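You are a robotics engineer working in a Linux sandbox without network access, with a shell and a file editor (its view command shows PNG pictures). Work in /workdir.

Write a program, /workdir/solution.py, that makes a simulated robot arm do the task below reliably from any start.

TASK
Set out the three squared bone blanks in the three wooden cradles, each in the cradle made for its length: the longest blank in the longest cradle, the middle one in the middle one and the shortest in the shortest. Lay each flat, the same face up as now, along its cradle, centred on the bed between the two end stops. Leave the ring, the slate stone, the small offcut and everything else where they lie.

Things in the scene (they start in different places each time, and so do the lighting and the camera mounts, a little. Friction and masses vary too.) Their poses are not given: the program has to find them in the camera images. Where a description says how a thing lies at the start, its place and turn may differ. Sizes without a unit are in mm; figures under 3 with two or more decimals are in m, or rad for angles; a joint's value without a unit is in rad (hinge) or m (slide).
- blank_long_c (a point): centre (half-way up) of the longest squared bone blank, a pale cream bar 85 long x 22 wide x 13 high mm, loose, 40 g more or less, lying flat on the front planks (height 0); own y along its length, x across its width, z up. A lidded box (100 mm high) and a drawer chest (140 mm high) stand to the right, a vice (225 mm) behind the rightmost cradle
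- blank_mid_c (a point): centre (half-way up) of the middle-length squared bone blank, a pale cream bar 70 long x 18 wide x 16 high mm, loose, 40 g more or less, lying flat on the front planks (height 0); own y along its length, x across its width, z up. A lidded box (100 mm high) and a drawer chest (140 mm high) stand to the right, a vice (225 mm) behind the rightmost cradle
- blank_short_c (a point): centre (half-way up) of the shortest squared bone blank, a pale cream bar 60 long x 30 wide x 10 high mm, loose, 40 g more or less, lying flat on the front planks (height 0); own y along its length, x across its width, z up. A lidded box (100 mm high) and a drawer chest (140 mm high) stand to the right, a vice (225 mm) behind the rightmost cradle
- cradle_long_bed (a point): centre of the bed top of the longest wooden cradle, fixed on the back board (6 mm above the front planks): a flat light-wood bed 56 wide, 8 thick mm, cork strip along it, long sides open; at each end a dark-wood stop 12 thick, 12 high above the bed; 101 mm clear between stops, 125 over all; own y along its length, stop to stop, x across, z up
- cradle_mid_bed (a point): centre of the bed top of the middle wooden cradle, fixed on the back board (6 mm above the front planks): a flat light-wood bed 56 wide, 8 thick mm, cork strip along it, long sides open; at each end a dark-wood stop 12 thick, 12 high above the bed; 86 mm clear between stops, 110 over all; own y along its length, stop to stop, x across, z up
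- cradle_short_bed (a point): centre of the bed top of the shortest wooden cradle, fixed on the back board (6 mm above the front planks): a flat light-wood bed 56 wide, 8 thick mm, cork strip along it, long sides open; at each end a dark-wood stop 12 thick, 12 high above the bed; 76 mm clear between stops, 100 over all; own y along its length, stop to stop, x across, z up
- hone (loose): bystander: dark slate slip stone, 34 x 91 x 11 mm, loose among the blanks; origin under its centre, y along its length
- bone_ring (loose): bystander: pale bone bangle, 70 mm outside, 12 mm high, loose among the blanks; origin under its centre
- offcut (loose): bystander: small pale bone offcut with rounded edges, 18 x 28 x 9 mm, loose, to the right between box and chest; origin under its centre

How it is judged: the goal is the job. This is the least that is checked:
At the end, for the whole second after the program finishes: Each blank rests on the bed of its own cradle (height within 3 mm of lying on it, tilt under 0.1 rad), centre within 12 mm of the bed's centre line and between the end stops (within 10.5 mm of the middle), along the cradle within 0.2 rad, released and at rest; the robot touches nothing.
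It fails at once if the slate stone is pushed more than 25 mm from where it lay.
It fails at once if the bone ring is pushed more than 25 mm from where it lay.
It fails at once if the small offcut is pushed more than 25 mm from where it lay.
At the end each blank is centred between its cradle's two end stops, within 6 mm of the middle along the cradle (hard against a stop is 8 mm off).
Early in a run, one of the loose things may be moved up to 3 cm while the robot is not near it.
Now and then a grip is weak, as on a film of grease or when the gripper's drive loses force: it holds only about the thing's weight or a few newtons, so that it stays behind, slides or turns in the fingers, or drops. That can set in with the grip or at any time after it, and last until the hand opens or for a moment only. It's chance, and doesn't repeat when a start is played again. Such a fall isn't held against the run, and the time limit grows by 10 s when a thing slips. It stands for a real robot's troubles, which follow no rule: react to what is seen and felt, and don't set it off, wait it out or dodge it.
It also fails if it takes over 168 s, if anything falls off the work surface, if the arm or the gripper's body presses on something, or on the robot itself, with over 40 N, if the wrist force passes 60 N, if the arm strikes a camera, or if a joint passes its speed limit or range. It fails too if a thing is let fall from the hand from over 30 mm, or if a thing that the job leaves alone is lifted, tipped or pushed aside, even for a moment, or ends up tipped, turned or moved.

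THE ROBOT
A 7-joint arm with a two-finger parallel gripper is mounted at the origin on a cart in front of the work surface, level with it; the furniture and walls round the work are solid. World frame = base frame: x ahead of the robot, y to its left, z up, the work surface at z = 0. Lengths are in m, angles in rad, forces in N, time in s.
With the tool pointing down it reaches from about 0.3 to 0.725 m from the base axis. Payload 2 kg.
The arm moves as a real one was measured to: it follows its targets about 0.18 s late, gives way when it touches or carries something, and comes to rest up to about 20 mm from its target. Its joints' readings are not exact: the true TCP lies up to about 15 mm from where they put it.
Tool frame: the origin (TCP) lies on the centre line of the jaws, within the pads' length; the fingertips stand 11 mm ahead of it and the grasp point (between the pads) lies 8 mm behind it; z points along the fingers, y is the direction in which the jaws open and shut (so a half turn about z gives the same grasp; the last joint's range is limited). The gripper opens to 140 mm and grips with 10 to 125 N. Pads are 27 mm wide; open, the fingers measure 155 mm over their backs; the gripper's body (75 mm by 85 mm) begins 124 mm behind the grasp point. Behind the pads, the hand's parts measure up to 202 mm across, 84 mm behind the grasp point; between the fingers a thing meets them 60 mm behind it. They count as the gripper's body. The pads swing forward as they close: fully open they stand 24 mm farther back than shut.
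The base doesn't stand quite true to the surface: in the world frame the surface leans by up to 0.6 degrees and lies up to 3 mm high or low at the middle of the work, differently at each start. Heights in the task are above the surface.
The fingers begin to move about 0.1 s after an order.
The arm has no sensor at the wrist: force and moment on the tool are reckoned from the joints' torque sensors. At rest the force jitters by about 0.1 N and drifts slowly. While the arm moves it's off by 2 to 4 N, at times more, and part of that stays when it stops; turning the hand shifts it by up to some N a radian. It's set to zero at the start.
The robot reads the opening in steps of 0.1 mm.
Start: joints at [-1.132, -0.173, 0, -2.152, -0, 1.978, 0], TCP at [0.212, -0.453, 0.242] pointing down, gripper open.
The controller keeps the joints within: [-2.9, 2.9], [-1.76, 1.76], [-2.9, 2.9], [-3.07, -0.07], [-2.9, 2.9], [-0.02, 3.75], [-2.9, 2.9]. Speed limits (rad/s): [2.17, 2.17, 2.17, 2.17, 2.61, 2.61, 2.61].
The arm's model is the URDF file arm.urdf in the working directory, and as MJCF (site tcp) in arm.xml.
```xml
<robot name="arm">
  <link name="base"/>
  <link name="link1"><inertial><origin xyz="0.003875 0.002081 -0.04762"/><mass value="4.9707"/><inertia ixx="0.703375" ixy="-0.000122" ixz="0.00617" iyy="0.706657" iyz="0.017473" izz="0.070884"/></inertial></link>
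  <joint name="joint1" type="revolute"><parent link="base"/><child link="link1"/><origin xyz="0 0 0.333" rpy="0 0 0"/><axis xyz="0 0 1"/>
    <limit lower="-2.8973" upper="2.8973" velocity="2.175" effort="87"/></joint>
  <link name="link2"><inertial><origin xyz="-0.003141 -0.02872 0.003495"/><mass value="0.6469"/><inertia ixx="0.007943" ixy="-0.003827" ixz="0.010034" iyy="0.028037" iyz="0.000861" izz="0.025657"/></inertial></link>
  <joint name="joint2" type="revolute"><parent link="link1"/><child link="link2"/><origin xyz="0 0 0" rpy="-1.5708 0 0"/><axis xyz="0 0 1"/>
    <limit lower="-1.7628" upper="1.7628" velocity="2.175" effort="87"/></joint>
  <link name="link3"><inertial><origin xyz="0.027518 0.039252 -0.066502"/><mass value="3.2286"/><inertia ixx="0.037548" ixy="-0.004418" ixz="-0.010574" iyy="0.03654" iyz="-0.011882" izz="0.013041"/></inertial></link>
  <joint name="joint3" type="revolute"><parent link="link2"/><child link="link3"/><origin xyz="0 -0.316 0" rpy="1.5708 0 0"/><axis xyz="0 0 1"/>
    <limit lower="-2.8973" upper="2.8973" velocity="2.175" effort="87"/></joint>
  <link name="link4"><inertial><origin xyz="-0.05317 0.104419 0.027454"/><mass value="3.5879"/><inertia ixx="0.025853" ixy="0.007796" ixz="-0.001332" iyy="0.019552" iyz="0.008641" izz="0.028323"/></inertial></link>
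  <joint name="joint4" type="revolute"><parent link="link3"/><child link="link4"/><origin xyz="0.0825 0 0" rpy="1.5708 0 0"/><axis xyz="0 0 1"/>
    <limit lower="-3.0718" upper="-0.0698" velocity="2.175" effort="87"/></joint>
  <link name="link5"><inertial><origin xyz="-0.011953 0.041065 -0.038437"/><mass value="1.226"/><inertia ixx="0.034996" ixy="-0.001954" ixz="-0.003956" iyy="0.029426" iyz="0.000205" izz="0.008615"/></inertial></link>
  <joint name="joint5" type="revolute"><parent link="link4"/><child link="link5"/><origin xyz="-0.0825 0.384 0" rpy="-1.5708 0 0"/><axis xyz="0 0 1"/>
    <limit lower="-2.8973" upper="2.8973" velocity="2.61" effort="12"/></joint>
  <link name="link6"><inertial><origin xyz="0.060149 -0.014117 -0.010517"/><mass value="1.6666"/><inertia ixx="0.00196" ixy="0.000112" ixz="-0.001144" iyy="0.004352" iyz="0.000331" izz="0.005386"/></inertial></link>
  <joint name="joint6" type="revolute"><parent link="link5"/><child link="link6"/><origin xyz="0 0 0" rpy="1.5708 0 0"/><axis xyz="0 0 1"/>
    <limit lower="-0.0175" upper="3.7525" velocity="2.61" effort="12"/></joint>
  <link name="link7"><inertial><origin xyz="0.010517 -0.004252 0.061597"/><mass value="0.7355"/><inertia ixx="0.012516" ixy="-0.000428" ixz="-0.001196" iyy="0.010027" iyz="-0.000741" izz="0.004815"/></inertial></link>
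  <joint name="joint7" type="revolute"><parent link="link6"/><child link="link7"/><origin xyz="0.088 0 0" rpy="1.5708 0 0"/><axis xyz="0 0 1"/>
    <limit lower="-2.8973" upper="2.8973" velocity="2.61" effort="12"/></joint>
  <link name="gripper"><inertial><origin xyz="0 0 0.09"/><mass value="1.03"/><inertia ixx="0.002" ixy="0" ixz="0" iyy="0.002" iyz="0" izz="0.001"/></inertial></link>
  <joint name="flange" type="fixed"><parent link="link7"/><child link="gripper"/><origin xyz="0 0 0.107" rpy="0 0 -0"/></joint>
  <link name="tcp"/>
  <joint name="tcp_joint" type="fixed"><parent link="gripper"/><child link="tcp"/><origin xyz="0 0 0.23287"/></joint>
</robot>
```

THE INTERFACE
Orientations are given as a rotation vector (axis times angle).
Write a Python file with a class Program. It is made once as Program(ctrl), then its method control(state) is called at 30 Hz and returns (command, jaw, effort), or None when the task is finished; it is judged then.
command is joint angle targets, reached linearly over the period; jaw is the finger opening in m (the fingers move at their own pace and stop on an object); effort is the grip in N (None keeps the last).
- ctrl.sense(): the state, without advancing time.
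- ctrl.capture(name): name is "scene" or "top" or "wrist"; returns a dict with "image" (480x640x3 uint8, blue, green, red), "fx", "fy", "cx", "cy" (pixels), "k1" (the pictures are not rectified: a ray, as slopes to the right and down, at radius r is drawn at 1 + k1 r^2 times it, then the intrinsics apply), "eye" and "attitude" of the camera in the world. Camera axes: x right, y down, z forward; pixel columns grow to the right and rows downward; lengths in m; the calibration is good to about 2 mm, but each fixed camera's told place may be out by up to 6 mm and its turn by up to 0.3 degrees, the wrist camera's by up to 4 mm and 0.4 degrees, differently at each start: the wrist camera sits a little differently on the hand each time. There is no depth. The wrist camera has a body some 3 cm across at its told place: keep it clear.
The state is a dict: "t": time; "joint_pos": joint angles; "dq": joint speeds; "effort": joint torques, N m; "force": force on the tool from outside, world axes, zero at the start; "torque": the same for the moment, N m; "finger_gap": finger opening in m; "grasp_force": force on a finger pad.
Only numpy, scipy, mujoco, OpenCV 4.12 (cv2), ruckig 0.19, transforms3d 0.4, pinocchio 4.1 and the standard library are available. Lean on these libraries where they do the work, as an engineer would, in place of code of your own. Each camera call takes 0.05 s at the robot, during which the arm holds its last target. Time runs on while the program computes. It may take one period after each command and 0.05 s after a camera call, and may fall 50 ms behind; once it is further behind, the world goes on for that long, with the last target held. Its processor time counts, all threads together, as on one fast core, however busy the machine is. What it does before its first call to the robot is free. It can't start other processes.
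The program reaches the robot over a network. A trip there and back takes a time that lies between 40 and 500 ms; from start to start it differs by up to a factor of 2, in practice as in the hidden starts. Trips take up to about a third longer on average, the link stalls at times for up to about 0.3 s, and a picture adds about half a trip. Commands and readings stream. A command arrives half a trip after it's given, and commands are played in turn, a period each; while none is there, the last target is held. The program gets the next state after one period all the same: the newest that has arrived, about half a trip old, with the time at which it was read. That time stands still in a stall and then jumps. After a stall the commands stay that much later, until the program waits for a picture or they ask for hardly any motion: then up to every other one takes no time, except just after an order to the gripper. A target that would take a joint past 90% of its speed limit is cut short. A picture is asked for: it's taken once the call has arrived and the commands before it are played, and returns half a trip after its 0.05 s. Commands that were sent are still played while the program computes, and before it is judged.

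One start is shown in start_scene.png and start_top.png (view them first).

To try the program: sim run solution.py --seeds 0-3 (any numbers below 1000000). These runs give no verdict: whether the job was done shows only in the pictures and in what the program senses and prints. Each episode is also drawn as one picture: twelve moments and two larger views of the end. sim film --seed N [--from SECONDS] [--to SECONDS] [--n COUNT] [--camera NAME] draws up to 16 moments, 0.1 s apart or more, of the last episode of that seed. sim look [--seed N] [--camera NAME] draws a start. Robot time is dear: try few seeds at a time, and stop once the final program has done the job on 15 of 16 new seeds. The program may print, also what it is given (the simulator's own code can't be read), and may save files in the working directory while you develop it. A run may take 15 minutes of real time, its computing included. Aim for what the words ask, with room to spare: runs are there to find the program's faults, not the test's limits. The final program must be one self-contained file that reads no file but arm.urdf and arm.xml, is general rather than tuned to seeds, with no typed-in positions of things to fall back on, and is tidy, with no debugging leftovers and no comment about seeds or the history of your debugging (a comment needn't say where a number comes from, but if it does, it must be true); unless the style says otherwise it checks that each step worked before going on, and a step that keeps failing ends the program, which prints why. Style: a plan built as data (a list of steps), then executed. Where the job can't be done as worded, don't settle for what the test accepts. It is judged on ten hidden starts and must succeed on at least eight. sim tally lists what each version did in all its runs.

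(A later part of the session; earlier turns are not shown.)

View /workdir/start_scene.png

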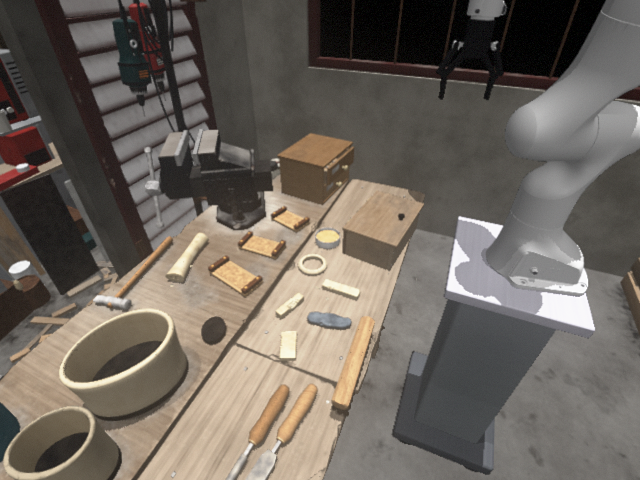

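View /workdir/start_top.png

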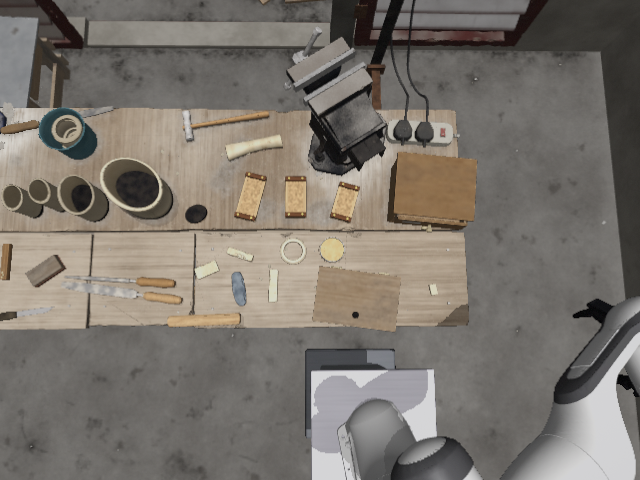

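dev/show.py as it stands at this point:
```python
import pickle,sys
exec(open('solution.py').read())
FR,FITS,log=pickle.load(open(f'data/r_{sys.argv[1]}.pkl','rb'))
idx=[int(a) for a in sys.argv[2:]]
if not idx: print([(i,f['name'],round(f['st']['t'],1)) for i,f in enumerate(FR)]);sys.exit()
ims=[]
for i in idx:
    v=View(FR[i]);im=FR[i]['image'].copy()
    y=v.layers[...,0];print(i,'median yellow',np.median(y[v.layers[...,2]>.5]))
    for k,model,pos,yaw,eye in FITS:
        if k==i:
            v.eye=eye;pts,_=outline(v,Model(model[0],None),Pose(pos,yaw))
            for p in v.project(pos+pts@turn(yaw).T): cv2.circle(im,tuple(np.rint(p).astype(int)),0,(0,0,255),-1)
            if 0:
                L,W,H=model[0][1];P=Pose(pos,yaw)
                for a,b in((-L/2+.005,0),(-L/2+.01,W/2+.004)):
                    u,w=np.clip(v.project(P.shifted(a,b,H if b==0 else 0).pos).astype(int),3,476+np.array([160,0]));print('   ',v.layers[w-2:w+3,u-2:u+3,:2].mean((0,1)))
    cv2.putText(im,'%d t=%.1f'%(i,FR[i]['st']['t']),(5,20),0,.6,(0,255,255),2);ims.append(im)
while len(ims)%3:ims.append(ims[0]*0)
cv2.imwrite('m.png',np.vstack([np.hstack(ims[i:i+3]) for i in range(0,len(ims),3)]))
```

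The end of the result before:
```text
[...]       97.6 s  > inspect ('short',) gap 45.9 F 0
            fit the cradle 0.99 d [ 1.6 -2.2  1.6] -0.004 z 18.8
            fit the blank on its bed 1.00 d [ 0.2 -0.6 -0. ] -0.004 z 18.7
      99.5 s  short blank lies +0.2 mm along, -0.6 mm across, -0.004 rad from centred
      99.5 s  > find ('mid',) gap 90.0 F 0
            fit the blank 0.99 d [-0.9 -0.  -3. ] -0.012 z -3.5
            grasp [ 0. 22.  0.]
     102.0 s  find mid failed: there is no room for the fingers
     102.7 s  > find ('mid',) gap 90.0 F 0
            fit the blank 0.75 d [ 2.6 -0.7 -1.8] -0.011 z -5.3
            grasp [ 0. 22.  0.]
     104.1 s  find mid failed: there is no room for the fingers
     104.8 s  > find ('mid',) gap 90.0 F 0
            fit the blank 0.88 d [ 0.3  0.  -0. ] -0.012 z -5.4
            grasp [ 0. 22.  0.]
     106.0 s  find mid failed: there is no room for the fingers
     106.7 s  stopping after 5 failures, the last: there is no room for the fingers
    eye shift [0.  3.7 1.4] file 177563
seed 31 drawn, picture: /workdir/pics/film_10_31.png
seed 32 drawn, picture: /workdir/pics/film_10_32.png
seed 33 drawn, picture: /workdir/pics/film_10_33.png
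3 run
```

```bash
cd /workdir; python dev/show.py 174255;python dev/show.py 177563; python dev/show.py 174255 11 12 13 14 15 16 21 22 23 >/dev/null; cp m.png m2.png;  python dev/show.py 177563 3 10 11 12 16 17 22 23 24 >/dev/null
```

View /workdir/m2.png

View /workdir/m.png

```text
[(0, 'wrist', 0.3), (1, 'top', 0.8), (2, 'wrist', 6.0), (3, 'wrist', 8.8), (4, 'wrist', 11.7), (5, 'wrist', 14.6), (6, 'wrist', 30.0), (7, 'wrist', 32.7), (8, 'wrist', 35.5), (9, 'wrist', 49.0), (10, 'wrist', 55.5), (11, 'wrist', 59.5), (12, 'wrist', 62.3), (13, 'wrist', 65.2), (14, 'wrist', 80.1), (15, 'wrist', 82.4), (16, 'wrist', 85.3), (17, 'wrist', 95.4), (18, 'wrist', 98.5), (19, 'wrist', 101.4), (20, 'wrist', 116.1), (21, 'wrist', 119.8), (22, 'wrist', 123.8), (23, 'wrist', 126.3), (24, 'wrist', 128.9), (25, 'wrist', 139.3), (26, 'wrist', 142.1)]
[(0, 'wrist', 0.3), (1, 'top', 0.8), (2, 'wrist', 5.7), (3, 'wrist', 8.6), (4, 'wrist', 11.3), (5, 'wrist', 14.1), (6, 'wrist', 26.0), (7, 'wrist', 30.4), (8, 'wrist', 34.2), (9, 'wrist', 36.9), (10, 'wrist', 39.7), (11, 'wrist', 54.2), (12, 'wrist', 56.6), (13, 'wrist', 59.5), (14, 'wrist', 62.2), (15, 'wrist', 76.4), (16, 'wrist', 78.6), (17, 'wrist', 81.2), (18, 'wrist', 91.3), (19, 'wrist', 95.7), (20, 'wrist', 99.5), (21, 'wrist', 102.0), (22, 'wrist', 104.1), (23, 'wrist', 106.0)]
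Traceback (most recent call last):
  File "/workdir/dev/show.py", line 8, in <module>
    v=View(FR[i]);im=FR[i]['image'].copy()
           ~~^^^
IndexError: list index out of range
```

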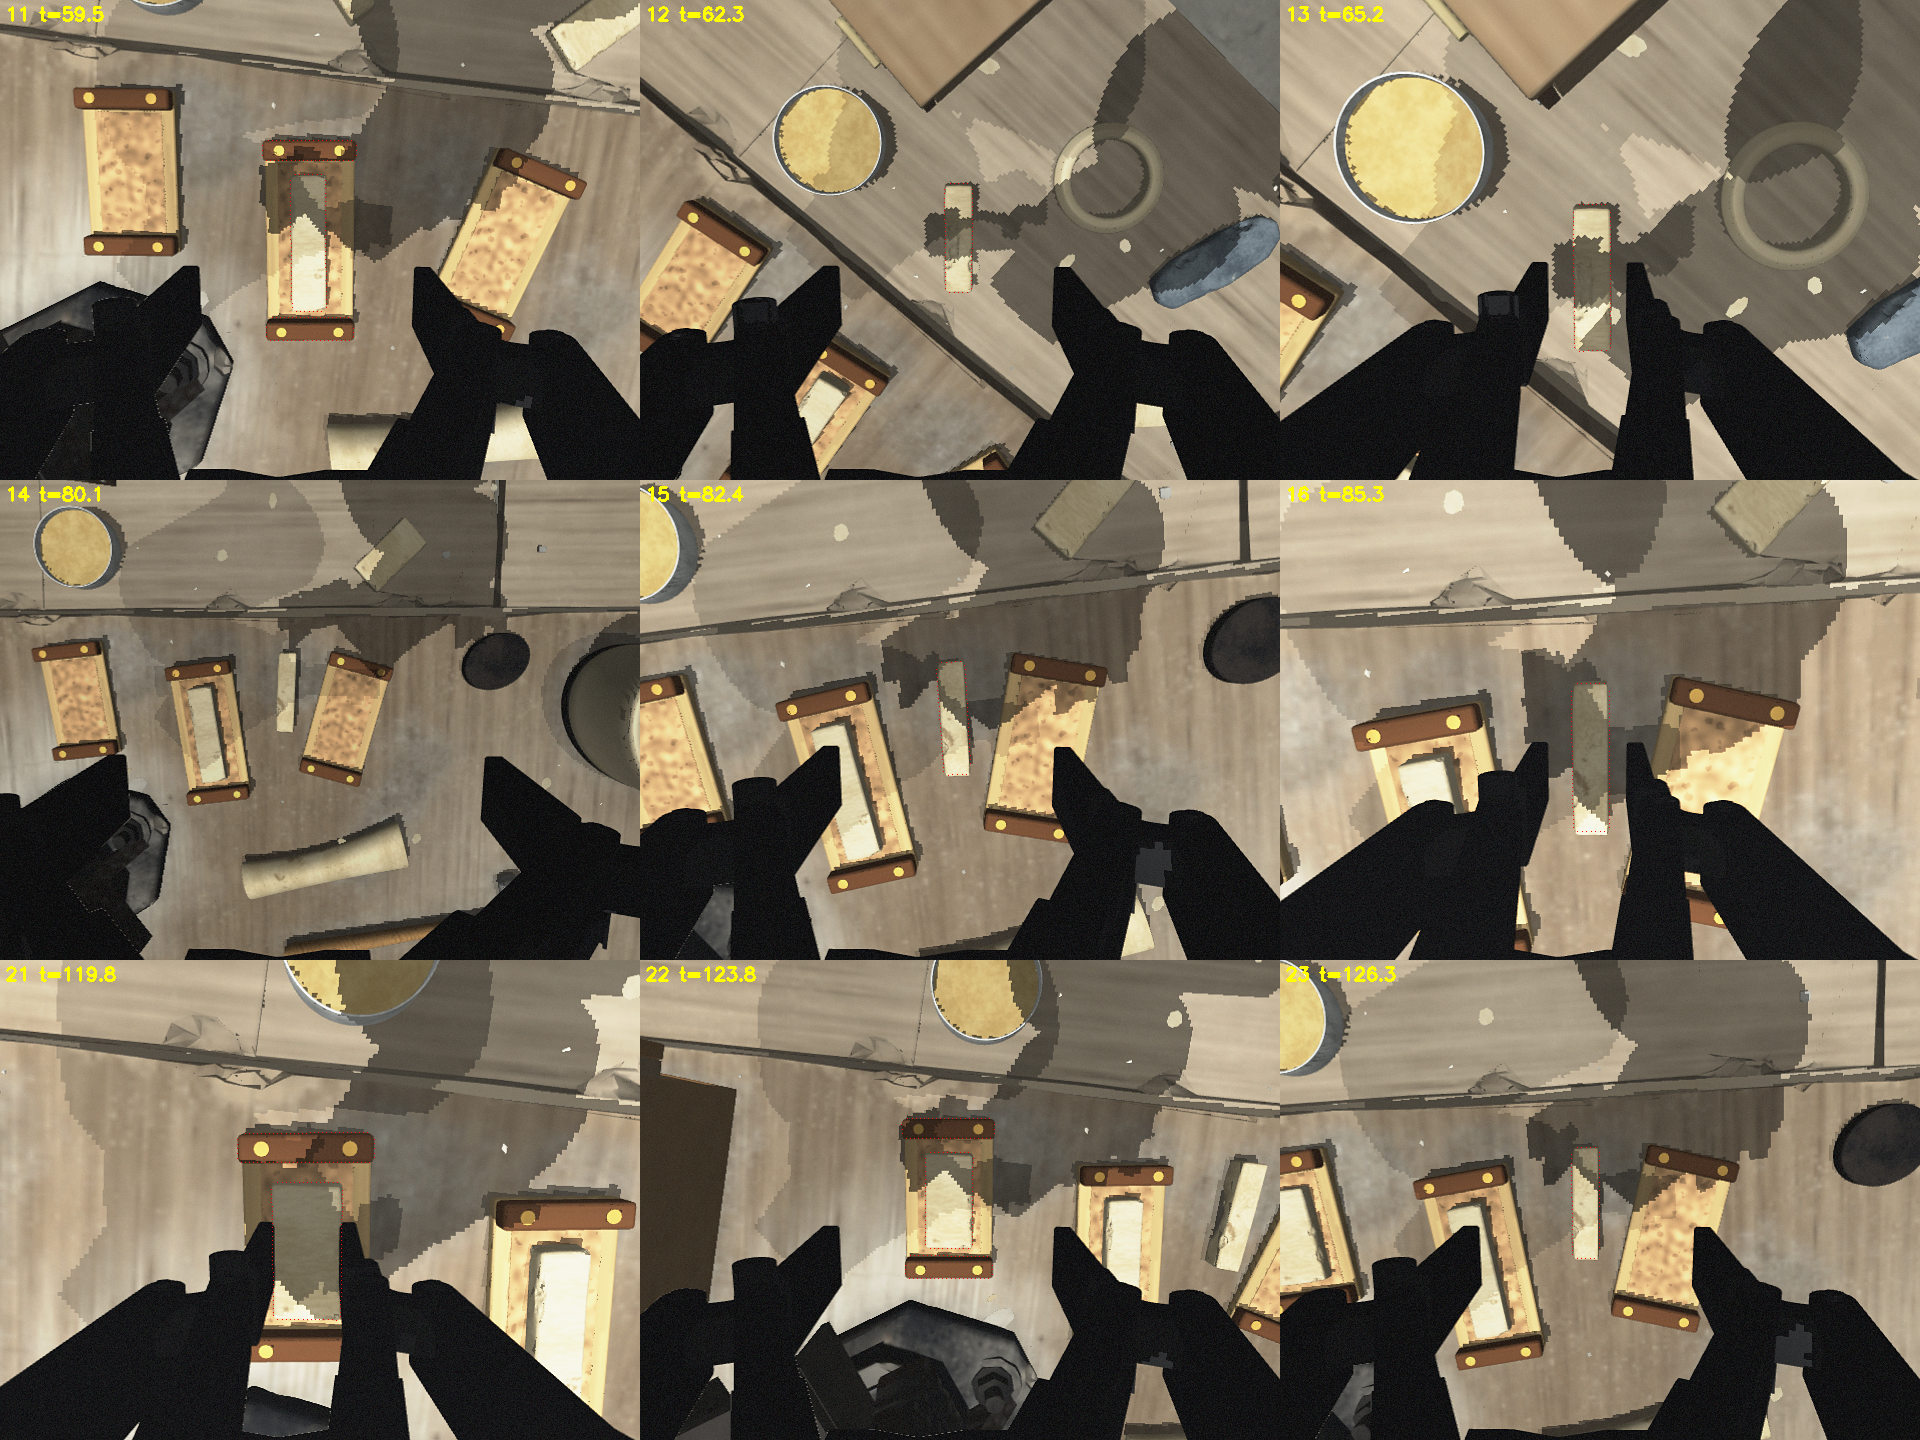

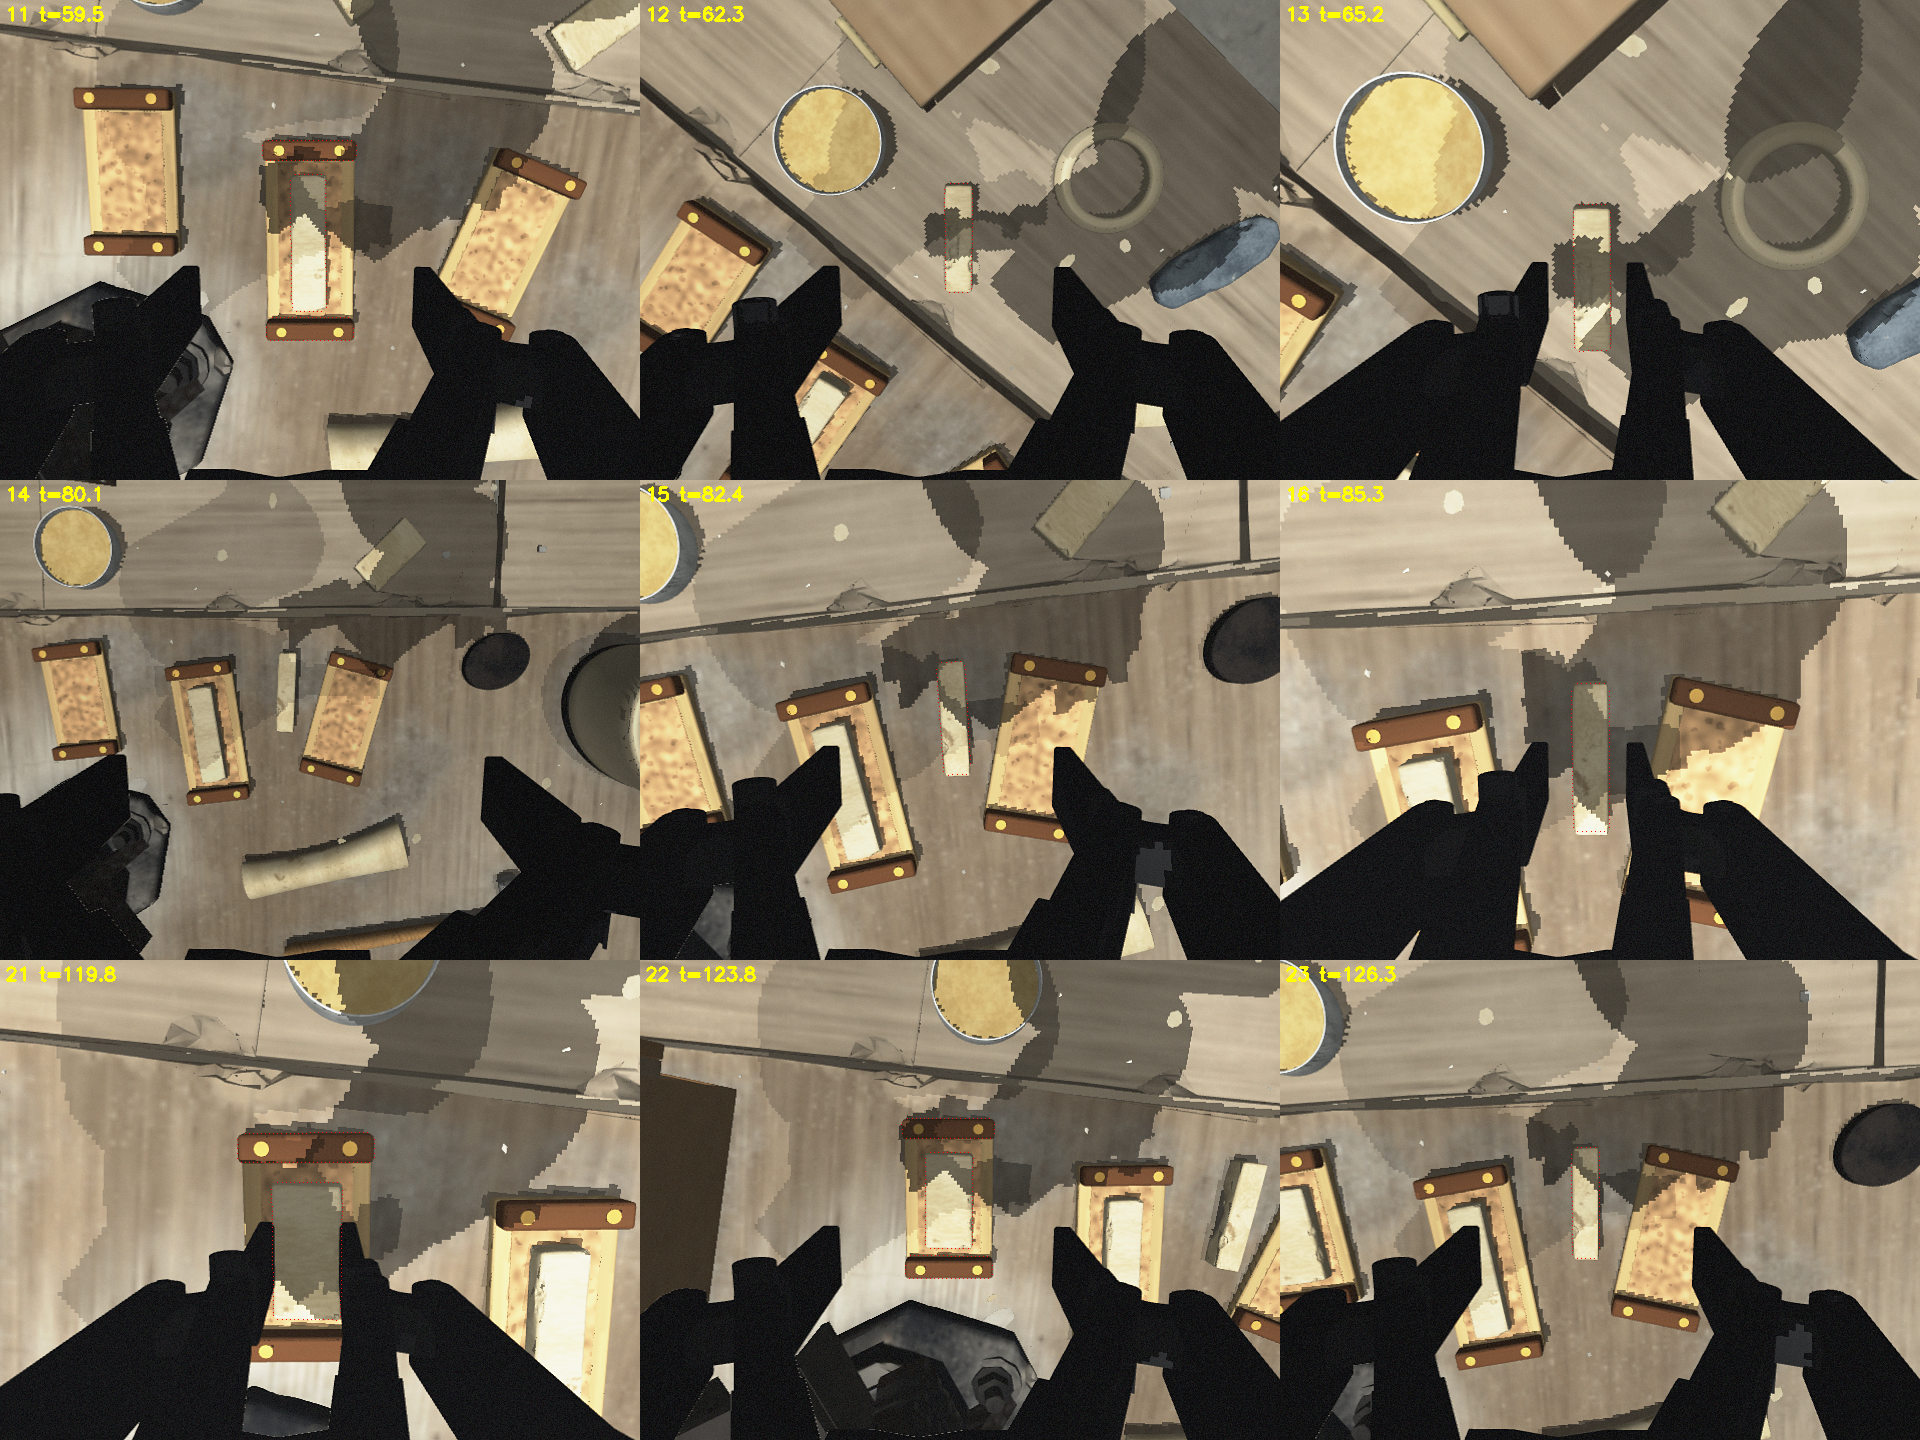

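```bash
cd /workdir; python dev/show.py 177563 10 11 12 16 21 22 >/dev/null; python - <<'E'
import pickle,numpy as np,glob
for f in glob.glob('data/r_*.pkl'):
    FR,FITS,log=pickle.load(open(f,'rb'))
    prev=None;out=[]
    for st,r,*_ in log:
        if r is not None and r[1]==0 and st['finger_gap']>0.01:
            k=(round(st['finger_gap']*1e3),round(st['grasp_force']/8)*8)
            if k!=prev and k[0]<31: out.append((round(st['t'],1),)+k)
            prev=k
    print(f,[o for o in out])
E
```

View /workdir/m.png

```text
data/r_172621.pkl [(20.1, 24, 0), (20.1, 20, 24), (20.1, 20, 40), (51.6, 30, 0), (51.6, 26, 0), (51.6, 18, 0), (51.7, 16, 40), (76.9, 27, 40)]
data/r_174263.pkl [(20.9, 30, 0), (20.9, 24, 0), (20.9, 20, 32), (21.0, 20, 40), (47.6, 30, 0), (47.6, 22, 0), (47.6, 16, 40), (57.7, 16, 48), (57.7, 16, 40), (75.1, 27, 40)]
data/r_174255.pkl [(21.0, 26, 0), (21.0, 22, 0), (21.0, 20, 40), (25.3, 24, 0), (25.4, 22, 0), (25.4, 12, 0), (41.1, 28, 0), (41.1, 22, 0), (41.2, 20, 40), (70.9, 28, 0), (70.9, 20, 0), (70.9, 16, 40), (75.5, 17, 24), (75.5, 19, 0), (75.5, 20, 0), (75.7, 16, 0), (90.9, 28, 0), (91.0, 20, 0), (91.0, 14, 40), (107.7, 28, 24), (107.7, 27, 40), (134.9, 26, 0), (134.9, 20, 0), (135.0, 14, 40), (147.8, 30, 0), (147.8, 22, 0), (147.9, 14, 40), (148.1, 15, 16), (148.2, 15, 8)]
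data/r_179508.pkl [(20.5, 24, 0), (20.6, 20, 40), (46.7, 30, 0), (46.7, 22, 0), (46.7, 20, 0), (46.8, 16, 40), (73.0, 28, 24), (73.1, 27, 40)]
data/r_175414.pkl [(20.5, 24, 0), (20.5, 20, 40), (52.2, 26, 0), (52.3, 18, 0), (52.3, 16, 40), (71.4, 16, 48), (71.4, 16, 40), (87.6, 27, 40), (116.9, 26, 0), (116.9, 18, 0), (116.9, 16, 32), (117.0, 16, 40)]
data/r_177563.pkl [(19.5, 28, 0), (19.6, 22, 0), (19.6, 20, 40), (45.2, 24, 0), (45.2, 16, 32), (45.3, 16, 40), (49.6, 18, 8), (49.7, 20, 0), (49.8, 14, 0), (49.8, 10, 0), (67.8, 27, 40), (72.0, 30, 8), (72.2, 22, 0), (72.2, 16, 0), (86.7, 28, 32), (86.7, 27, 40)]
```

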